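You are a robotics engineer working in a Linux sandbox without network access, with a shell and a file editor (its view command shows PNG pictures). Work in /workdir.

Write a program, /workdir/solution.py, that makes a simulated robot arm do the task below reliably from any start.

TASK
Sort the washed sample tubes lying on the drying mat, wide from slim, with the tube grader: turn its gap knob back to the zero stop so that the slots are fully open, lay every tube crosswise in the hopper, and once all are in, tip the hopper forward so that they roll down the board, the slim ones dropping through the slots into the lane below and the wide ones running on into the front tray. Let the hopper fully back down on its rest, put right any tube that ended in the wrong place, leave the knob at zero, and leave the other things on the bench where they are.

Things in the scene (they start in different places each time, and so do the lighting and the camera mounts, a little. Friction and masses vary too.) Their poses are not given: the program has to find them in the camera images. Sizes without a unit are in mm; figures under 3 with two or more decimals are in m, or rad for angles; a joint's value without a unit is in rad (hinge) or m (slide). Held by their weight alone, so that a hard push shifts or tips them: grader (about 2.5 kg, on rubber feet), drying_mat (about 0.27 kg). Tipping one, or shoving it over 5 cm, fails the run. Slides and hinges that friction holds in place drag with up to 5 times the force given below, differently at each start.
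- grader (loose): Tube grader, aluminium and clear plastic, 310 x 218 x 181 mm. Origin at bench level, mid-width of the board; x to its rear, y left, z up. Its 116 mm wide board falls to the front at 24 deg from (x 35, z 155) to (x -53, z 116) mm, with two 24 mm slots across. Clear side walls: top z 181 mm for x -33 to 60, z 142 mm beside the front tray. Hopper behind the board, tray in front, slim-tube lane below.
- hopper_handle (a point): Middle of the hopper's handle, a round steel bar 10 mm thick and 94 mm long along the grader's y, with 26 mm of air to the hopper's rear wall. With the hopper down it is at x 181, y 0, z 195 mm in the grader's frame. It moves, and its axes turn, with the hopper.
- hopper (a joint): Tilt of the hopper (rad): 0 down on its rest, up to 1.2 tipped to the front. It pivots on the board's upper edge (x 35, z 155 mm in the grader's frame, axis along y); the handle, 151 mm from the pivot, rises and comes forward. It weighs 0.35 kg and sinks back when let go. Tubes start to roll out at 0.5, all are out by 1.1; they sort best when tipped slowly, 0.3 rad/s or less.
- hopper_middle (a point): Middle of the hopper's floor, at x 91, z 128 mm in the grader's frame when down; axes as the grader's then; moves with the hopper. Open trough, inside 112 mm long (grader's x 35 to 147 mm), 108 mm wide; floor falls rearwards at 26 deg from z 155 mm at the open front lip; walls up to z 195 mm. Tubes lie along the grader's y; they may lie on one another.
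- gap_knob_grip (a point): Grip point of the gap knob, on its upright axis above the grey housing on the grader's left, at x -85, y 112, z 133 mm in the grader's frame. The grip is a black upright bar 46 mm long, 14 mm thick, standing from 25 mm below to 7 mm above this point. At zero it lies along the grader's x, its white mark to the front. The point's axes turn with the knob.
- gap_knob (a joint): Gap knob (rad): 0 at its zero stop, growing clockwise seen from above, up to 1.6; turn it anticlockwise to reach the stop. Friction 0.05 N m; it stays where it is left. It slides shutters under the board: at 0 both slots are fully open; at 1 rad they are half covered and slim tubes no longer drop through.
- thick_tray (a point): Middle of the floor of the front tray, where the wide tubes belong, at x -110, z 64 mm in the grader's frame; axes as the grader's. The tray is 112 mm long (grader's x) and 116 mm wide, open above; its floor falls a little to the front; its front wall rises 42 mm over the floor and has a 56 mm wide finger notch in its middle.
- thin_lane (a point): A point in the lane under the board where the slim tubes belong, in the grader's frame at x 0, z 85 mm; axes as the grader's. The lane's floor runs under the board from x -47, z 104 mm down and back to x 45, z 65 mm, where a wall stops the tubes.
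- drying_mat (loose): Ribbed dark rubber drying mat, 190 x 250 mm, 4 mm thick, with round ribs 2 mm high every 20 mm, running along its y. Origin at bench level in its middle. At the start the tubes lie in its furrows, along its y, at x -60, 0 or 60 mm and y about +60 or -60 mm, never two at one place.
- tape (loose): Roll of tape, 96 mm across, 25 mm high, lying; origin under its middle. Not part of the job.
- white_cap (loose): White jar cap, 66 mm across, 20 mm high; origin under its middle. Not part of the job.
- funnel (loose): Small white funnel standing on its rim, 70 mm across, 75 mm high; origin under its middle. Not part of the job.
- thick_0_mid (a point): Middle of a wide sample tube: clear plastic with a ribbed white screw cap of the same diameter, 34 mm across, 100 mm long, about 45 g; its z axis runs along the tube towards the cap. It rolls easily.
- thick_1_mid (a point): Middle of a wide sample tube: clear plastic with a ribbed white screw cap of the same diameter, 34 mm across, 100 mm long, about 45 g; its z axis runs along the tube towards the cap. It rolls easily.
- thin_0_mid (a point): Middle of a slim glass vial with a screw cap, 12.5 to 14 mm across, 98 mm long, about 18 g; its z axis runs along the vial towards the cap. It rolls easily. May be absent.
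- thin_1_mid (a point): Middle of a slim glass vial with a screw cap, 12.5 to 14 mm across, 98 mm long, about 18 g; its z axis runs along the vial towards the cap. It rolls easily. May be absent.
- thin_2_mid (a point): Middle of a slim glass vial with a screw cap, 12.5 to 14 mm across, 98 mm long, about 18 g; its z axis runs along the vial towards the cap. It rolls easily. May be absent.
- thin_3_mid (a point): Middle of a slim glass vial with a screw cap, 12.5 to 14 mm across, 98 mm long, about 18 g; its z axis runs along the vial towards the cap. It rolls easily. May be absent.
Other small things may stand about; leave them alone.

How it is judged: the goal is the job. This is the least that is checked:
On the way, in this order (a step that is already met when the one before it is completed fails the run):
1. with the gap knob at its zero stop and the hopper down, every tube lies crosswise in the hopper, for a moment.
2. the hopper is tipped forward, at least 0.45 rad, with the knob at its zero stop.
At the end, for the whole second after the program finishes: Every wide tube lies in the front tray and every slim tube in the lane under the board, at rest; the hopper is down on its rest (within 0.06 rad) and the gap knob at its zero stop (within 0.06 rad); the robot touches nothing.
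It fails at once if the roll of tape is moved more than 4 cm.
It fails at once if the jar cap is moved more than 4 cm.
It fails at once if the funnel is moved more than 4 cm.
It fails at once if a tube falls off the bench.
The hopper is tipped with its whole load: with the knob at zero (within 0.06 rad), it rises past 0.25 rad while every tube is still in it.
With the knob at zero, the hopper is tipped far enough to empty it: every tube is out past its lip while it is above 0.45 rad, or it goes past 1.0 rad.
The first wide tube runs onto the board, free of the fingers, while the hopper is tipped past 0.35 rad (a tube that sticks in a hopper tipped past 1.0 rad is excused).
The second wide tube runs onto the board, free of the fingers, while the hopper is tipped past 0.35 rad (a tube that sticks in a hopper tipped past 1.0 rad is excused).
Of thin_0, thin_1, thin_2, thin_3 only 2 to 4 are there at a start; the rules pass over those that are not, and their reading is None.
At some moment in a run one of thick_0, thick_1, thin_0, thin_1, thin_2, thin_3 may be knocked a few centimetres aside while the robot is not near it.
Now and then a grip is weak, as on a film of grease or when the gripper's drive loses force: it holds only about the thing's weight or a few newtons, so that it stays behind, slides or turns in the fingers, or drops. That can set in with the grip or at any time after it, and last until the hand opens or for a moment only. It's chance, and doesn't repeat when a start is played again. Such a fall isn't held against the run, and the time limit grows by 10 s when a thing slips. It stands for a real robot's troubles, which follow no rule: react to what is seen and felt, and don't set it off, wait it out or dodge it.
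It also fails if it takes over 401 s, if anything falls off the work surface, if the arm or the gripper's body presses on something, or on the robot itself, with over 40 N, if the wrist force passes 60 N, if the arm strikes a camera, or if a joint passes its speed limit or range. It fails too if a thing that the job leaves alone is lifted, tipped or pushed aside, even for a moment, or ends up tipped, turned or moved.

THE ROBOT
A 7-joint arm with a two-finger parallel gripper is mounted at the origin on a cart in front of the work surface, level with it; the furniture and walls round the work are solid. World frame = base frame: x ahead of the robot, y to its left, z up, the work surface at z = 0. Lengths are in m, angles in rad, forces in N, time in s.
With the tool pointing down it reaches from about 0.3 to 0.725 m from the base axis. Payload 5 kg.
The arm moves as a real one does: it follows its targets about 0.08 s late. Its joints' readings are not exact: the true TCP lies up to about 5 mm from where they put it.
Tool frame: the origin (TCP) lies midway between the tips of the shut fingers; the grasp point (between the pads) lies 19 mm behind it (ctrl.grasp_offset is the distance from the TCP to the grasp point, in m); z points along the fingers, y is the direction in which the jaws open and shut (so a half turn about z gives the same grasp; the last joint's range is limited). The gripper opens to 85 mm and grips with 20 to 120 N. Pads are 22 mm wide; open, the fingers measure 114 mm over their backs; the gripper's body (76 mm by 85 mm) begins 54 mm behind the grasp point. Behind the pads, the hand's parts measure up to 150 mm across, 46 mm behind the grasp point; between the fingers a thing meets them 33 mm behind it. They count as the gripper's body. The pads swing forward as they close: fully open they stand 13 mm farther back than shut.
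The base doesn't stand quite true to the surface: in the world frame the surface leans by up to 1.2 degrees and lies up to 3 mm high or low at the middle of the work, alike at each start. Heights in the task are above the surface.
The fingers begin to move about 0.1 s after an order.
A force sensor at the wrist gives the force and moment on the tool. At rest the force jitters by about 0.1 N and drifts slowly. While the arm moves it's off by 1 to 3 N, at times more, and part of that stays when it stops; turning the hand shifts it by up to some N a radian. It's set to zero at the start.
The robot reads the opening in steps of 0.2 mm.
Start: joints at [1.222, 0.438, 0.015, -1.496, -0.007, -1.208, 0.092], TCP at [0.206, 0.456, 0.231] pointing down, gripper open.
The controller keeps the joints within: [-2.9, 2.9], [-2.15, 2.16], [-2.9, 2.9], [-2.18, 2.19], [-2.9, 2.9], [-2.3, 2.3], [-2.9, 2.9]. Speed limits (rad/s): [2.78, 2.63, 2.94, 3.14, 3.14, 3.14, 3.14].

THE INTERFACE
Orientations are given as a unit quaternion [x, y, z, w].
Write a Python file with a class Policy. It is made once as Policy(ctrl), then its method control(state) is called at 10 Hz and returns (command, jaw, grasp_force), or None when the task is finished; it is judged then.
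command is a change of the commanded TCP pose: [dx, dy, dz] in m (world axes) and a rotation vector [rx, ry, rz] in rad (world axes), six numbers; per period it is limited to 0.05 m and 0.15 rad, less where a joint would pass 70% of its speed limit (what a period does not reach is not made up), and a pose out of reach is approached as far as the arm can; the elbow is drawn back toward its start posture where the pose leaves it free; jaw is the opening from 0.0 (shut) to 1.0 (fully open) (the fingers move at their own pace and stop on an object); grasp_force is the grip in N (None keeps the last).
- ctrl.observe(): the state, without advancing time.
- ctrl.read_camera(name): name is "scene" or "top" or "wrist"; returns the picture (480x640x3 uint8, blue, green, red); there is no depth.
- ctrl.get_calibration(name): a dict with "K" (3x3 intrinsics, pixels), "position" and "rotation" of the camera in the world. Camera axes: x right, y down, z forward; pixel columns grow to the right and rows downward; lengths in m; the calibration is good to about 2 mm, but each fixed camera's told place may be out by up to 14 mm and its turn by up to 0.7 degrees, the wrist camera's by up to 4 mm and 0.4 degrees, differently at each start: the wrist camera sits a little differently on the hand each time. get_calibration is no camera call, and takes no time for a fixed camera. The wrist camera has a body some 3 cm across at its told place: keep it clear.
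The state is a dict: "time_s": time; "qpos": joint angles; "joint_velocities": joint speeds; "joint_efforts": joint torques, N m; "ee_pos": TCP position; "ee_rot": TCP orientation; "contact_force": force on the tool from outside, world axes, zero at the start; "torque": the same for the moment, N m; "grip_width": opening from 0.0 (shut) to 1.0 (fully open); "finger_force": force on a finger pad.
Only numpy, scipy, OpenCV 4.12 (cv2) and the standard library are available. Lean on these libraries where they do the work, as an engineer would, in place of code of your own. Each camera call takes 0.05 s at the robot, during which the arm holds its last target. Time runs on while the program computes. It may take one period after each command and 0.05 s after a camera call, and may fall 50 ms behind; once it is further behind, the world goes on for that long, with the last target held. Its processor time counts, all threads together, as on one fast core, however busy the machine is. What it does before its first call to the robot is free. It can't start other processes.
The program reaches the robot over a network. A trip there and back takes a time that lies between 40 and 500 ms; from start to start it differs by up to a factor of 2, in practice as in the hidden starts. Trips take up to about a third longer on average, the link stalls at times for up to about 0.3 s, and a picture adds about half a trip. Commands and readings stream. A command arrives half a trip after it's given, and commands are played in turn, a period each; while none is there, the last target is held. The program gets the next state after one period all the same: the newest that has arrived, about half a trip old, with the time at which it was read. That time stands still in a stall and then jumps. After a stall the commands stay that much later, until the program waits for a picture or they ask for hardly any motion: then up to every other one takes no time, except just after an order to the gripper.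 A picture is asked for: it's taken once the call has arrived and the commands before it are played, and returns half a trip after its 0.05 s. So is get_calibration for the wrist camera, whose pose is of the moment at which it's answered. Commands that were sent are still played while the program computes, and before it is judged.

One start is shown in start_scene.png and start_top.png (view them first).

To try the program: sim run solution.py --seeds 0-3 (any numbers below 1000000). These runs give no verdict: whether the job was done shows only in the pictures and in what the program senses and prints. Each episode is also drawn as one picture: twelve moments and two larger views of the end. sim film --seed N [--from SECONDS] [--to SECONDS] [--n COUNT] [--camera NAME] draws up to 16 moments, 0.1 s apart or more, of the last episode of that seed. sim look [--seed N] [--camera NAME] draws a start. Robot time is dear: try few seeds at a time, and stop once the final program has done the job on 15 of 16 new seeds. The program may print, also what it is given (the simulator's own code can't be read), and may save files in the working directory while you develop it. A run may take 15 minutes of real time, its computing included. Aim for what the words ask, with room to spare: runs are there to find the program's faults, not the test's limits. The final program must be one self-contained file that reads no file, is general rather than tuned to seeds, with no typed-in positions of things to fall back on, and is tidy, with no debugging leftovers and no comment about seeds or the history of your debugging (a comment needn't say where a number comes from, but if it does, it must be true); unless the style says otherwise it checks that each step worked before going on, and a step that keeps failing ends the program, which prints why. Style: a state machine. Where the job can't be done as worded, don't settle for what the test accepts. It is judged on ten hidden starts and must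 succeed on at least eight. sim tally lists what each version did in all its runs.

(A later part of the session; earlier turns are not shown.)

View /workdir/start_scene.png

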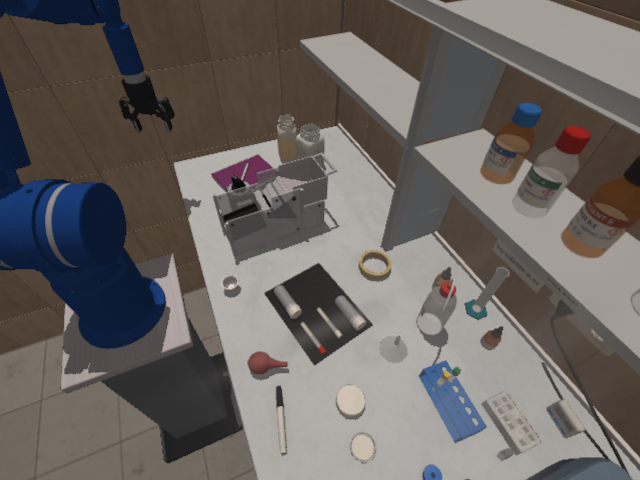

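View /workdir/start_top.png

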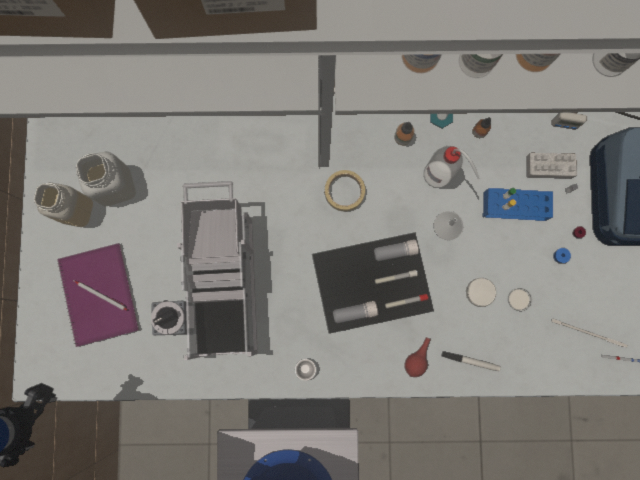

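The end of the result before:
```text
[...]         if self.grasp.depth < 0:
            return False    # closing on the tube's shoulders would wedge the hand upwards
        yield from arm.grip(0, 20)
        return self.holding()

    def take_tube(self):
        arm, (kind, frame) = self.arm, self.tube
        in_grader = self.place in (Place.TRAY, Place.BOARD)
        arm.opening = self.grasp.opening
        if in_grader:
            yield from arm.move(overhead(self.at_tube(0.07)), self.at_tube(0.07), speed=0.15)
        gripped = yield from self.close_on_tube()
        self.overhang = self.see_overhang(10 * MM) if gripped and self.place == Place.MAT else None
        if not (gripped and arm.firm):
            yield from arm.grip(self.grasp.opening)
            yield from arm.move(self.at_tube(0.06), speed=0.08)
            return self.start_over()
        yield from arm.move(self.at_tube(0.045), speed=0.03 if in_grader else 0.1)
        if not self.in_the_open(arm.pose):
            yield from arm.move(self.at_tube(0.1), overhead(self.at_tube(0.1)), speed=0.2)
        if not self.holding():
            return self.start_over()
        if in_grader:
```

```bash
cd /workdir; cat > dev/short.sh <<'E'
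grep -v -E ' s  (AIM|TAKE_TUBE|LOAD_TUBE|CHOOSE_TUBE|CHECK_LOAD|SURVEY|FIND_GRADER|CHECK_KNOB|VIEW_EMPTY|TURN_KNOB)$' | grep -v 'printed:'
E
sim run solution.py --seeds 21,30,31,32 | tee dev/o_1.txt | sh dev/short.sh
```

```text
seed 21: ran (247.63 s, 6.45 s of it while the program computed)
  peaks (forces smoothed over 0.04 s; joint_speed as a share of its limit): {'wrist_N': 16.3, 'joint_speed': 0.38}
       0.2 s  2 wide and 4 slim tubes
      11.2 s  knob at 0.62 rad
      23.6 s  knob at 0.01 rad
     154.3 s  SEARCH_BENCH
     178.7 s  PUT_ON_MAT
     215.2 s  TIP_HOPPER
     240.7 s  INSPECT
     246.1 s  done: the tubes are sorted
seed 30: ran (151.33 s, 4.1 s of it while the program computed)
  peaks (forces smoothed over 0.04 s; joint_speed as a share of its limit): {'wrist_N': 24.43, 'joint_speed': 0.39}
       0.2 s  2 wide and 2 slim tubes
       9.3 s  knob at 1.14 rad
      21.9 s  knob at 0.04 rad
     120.5 s  TIP_HOPPER
     145.2 s  INSPECT
     149.9 s  done: the tubes are sorted
seed 31: ran (255.13 s, 6.22 s of it while the program computed)
  peaks (forces smoothed over 0.04 s; joint_speed as a share of its limit): {'wrist_N': 14.77, 'joint_speed': 0.38}
       0.2 s  2 wide and 3 slim tubes
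      11.0 s  knob at 1.01 rad
      24.2 s  knob at 0.00 rad
      94.2 s  no firm grip on the tube
     147.7 s  SEARCH_BENCH
     160.4 s  SLIDE_TUBE
     172.5 s  SEARCH_BENCH
     201.7 s  CHECK_GRIP
     219.9 s  TIP_HOPPER
     245.6 s  INSPECT
     253.6 s  done: the tubes are sorted
seed 32: ran (198.22 s, 6.97 s of it while the program computed)
  peaks (forces smoothed over 0.04 s; joint_speed as a share of its limit): {'wrist_N': 16.51, 'joint_speed': 0.39}
       0.1 s  2 wide and 4 slim tubes
       9.7 s  knob at 0.83 rad
      21.6 s  knob at 0.01 rad
      80.3 s  no firm grip on the tube
     114.1 s  no firm grip on the tube
     158.9 s  SEARCH_BENCH
     167.1 s  not found within reach on the bench: {'slim': 1}
     167.1 s  TIP_HOPPER
     190.7 s  INSPECT
     196.8 s  giving up in INSPECT: the rest are sorted, but these tubes were never found: {'slim': 1}
seed 21 drawn, picture: /workdir/pics/film_34_21.png
seed 30 drawn, picture: /workdir/pics/film_34_30.png
seed 31 drawn, picture: /workdir/pics/film_34_31.png
seed 32 drawn, picture: /workdir/pics/film_34_32.png
4 run
```

View /workdir/pics/film_34_32.png

View /workdir/pics/film_34_31.png

```bash
cd /workdir; sed -n '/^seed 32: ran/,$p' dev/o_1.txt | tr -s ' ' | tr '\n' ';'; sim tally | tail -4
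```

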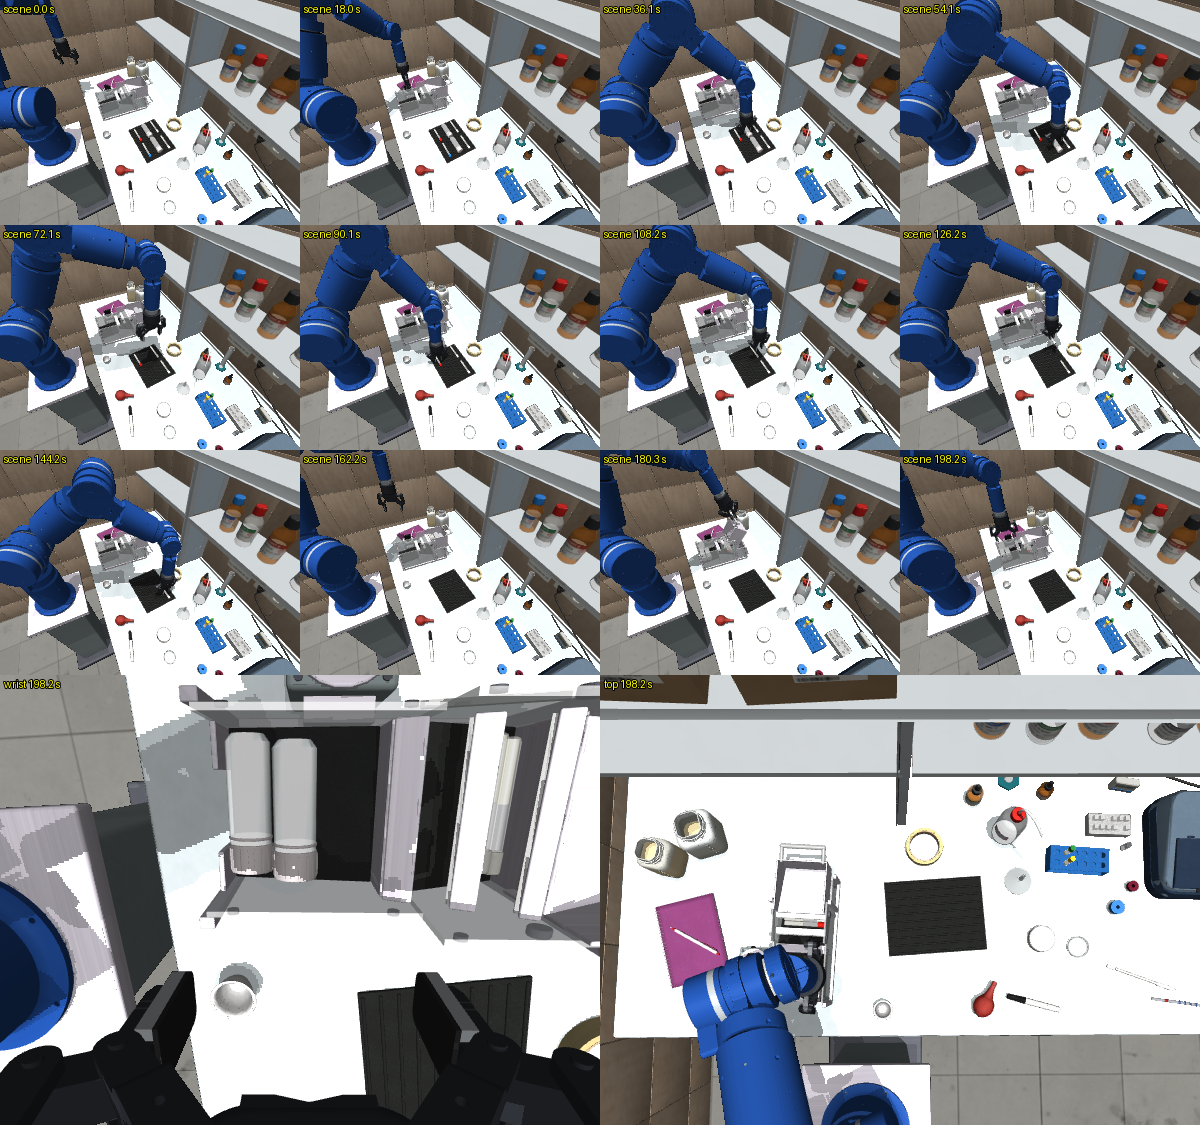

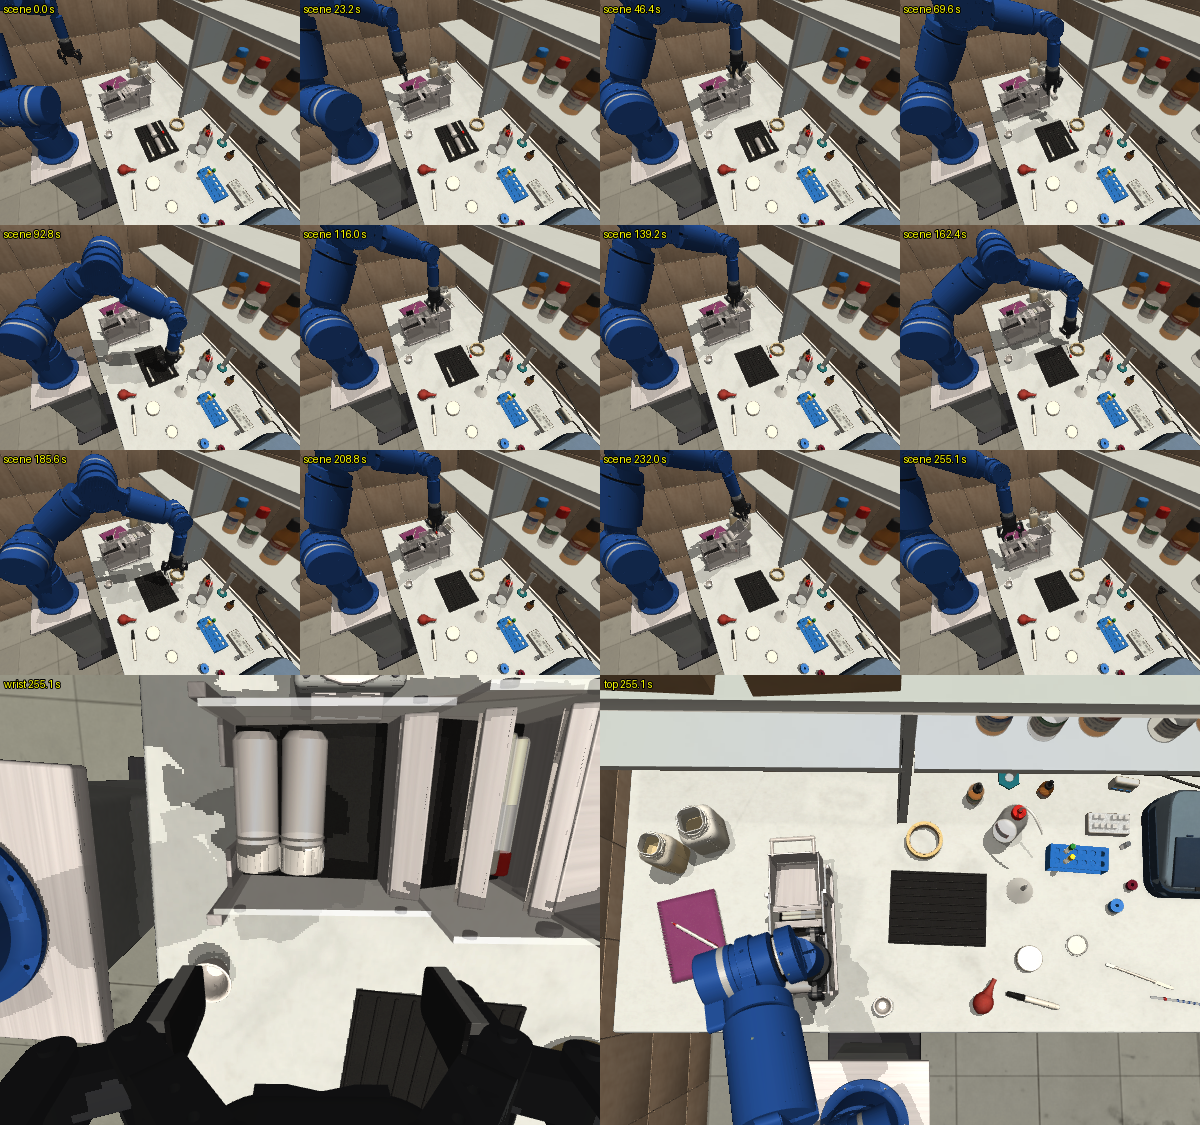

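```text
seed 32: ran (198.22 s, 6.97 s of it while the program computed); peaks (forces smoothed over 0.04 s; joint_speed as a share of its limit): {'wrist_N': 16.51, 'joint_speed': 0.39}; printed:; 0.1 s SURVEY; 0.1 s 2 wide and 4 slim tubes; 0.1 s FIND_GRADER; 5.4 s CHECK_KNOB; 9.7 s knob at 0.83 rad; 9.7 s TURN_KNOB; 19.0 s CHECK_KNOB; 21.6 s knob at 0.01 rad; 21.6 s VIEW_EMPTY; 26.0 s CHOOSE_TUBE; 28.6 s AIM; 31.1 s TAKE_TUBE; 37.0 s LOAD_TUBE; 45.2 s CHECK_LOAD; 47.1 s CHOOSE_TUBE; 49.8 s AIM; 52.5 s TAKE_TUBE; 58.2 s LOAD_TUBE; 66.5 s CHECK_LOAD; 68.4 s CHOOSE_TUBE; 71.1 s AIM; 74.0 s TAKE_TUBE; 80.3 s no firm grip on the tube; 80.3 s CHOOSE_TUBE; 83.7 s AIM; 86.3 s TAKE_TUBE; 91.7 s LOAD_TUBE; 99.7 s CHECK_LOAD; 101.5 s CHOOSE_TUBE; 104.3 s AIM; 107.1 s TAKE_TUBE; 114.1 s no firm grip on the tube; 114.1 s CHOOSE_TUBE; 117.3 s AIM; 119.9 s TAKE_TUBE; 125.3 s LOAD_TUBE; 133.4 s CHECK_LOAD; 135.2 s CHOOSE_TUBE; 137.9 s AIM; 140.5 s TAKE_TUBE; 145.9 s LOAD_TUBE; 154.3 s CHECK_LOAD; 156.3 s CHOOSE_TUBE; 158.9 s SEARCH_BENCH; 167.1 s not found within reach on the bench: {'slim': 1}; 167.1 s TIP_HOPPER; 190.7 s INSPECT; 196.8 s giving up in INSPECT: the rest are sorted, but these tubes were never found: {'slim': 1};seed 21 drawn, picture: /workdir/pics/film_34_21.png;seed 30 drawn, picture: /workdir/pics/film_34_30.png;seed 31 drawn, picture: /workdir/pics/film_34_31.png;seed 32 drawn, picture: /workdir/pics/film_34_32.png;4 run;version 17, dev/run2.py: 1 runs, on seeds 22; peak wrist force 62 N, highest fall 8 mm, largest shift of a thing to be left alone 0 mm
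version 18, dev/run.py: 3 runs, on seeds 21,24-25; peak wrist force 20 N, highest fall 43 mm, largest shift of a thing to be left alone 53 mm
version 19, dev/run2.py: 1 runs, on seeds 22; peak wrist force 30 N, highest fall 46 mm, largest shift of a thing to be left alone 0 mm
version 20, solution.py as it stands: 4 runs, on seeds 21,30-32; peak wrist force 24 N, highest fall 1317 mm, largest shift of a thing to be left alone 15 mm
```

```bash
cd /workdir; sim film --seed 32 --from 26 --to 71 --n 16 --camera top
```

View /workdir/pics/part_15_32.png

```text
picture: /workdir/pics/part_15_32.png
```

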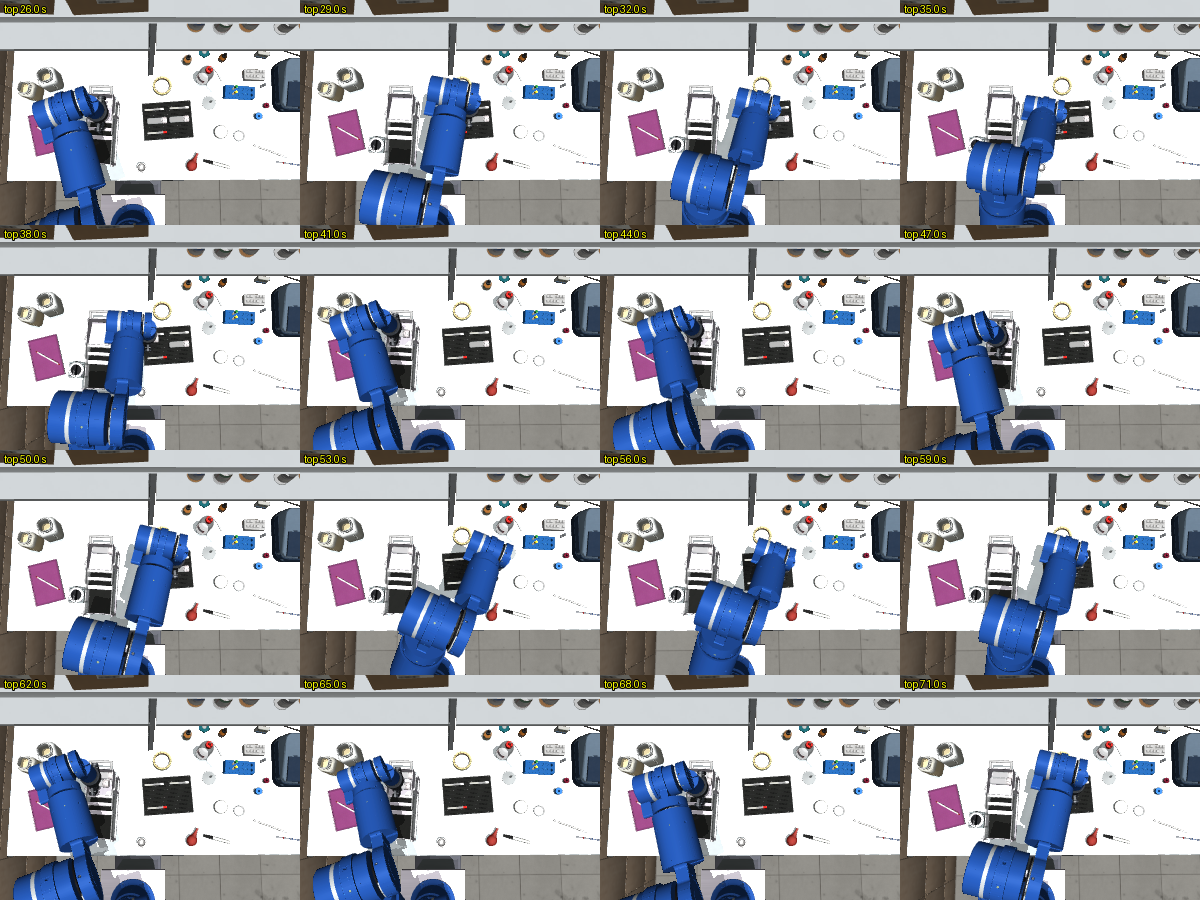

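```bash
cd /workdir; sim film --seed 32 --from 36.9 --to 38.4 --n 16 --camera scene; python3 -c "
import cv2,numpy as np
im=cv2.imread('pics/part_16_32.png'); print(im.shape)
t=[cv2.resize(im[r*225+90:r*225+225,c*300+60:c*300+210],None,fx=2.6,fy=2.6,interpolation=cv2.INTER_CUBIC) for r in range(4) for c in range(4)]
cv2.imwrite('m1.png',np.vstack([np.hstack(t[i:i+4]) for i in range(0,16,4)]))"
```

View /workdir/m1.png

```text
picture: /workdir/pics/part_16_32.png
(900, 1200, 3)
```

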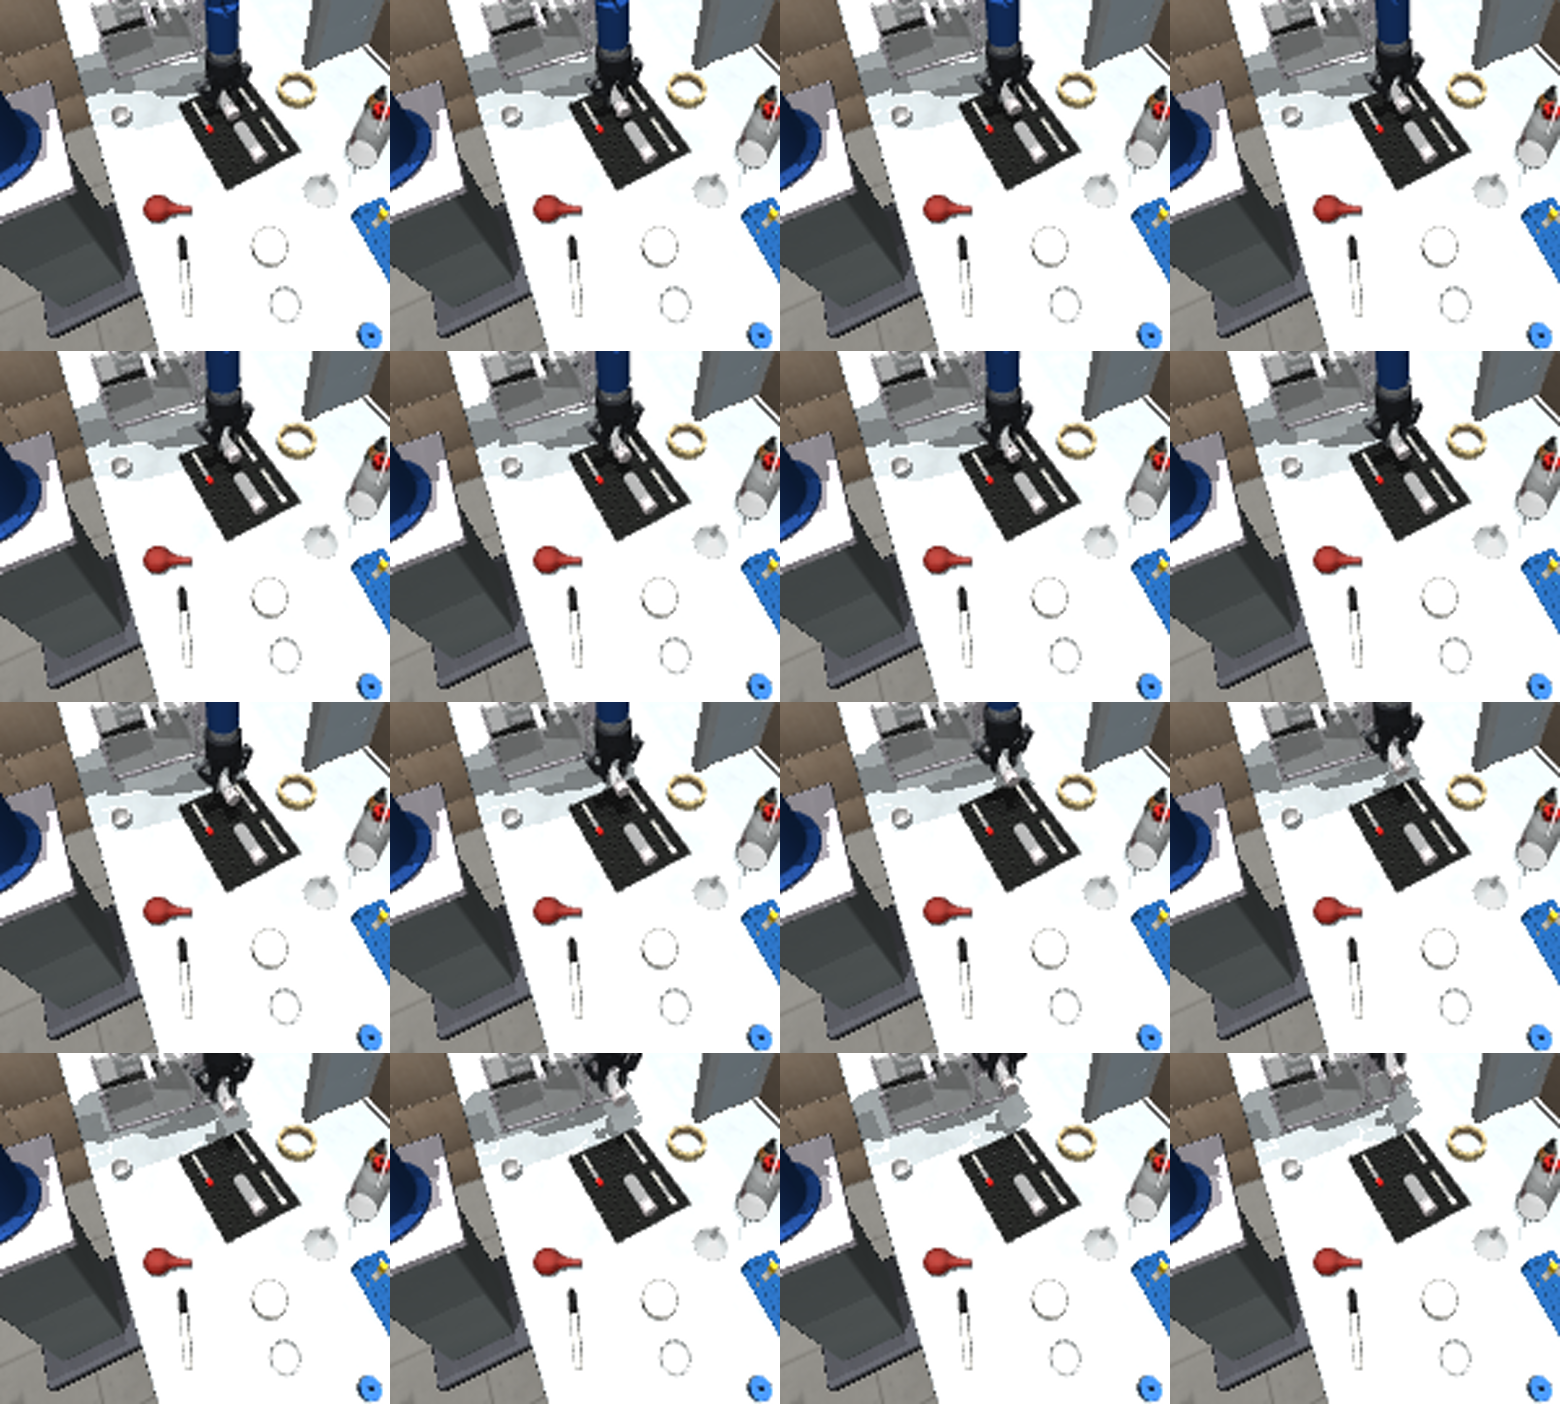

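```bash
cd /workdir; sim film --seed 32 --from 35.2 --to 36.7 --n 16 --camera scene; python3 -c "
import cv2,numpy as np
im=cv2.imread('pics/part_17_32.png'); print(im.shape)
t=[cv2.resize(im[r*225+90:r*225+225,c*300+60:c*300+210],None,fx=2.6,fy=2.6,interpolation=cv2.INTER_CUBIC) for r in range(4) for c in range(4)]
cv2.imwrite('m1.png',np.vstack([np.hstack(t[i:i+4]) for i in range(0,16,4)]))"
```

View /workdir/m1.png

```text
picture: /workdir/pics/part_17_32.png
(900, 1200, 3)
```

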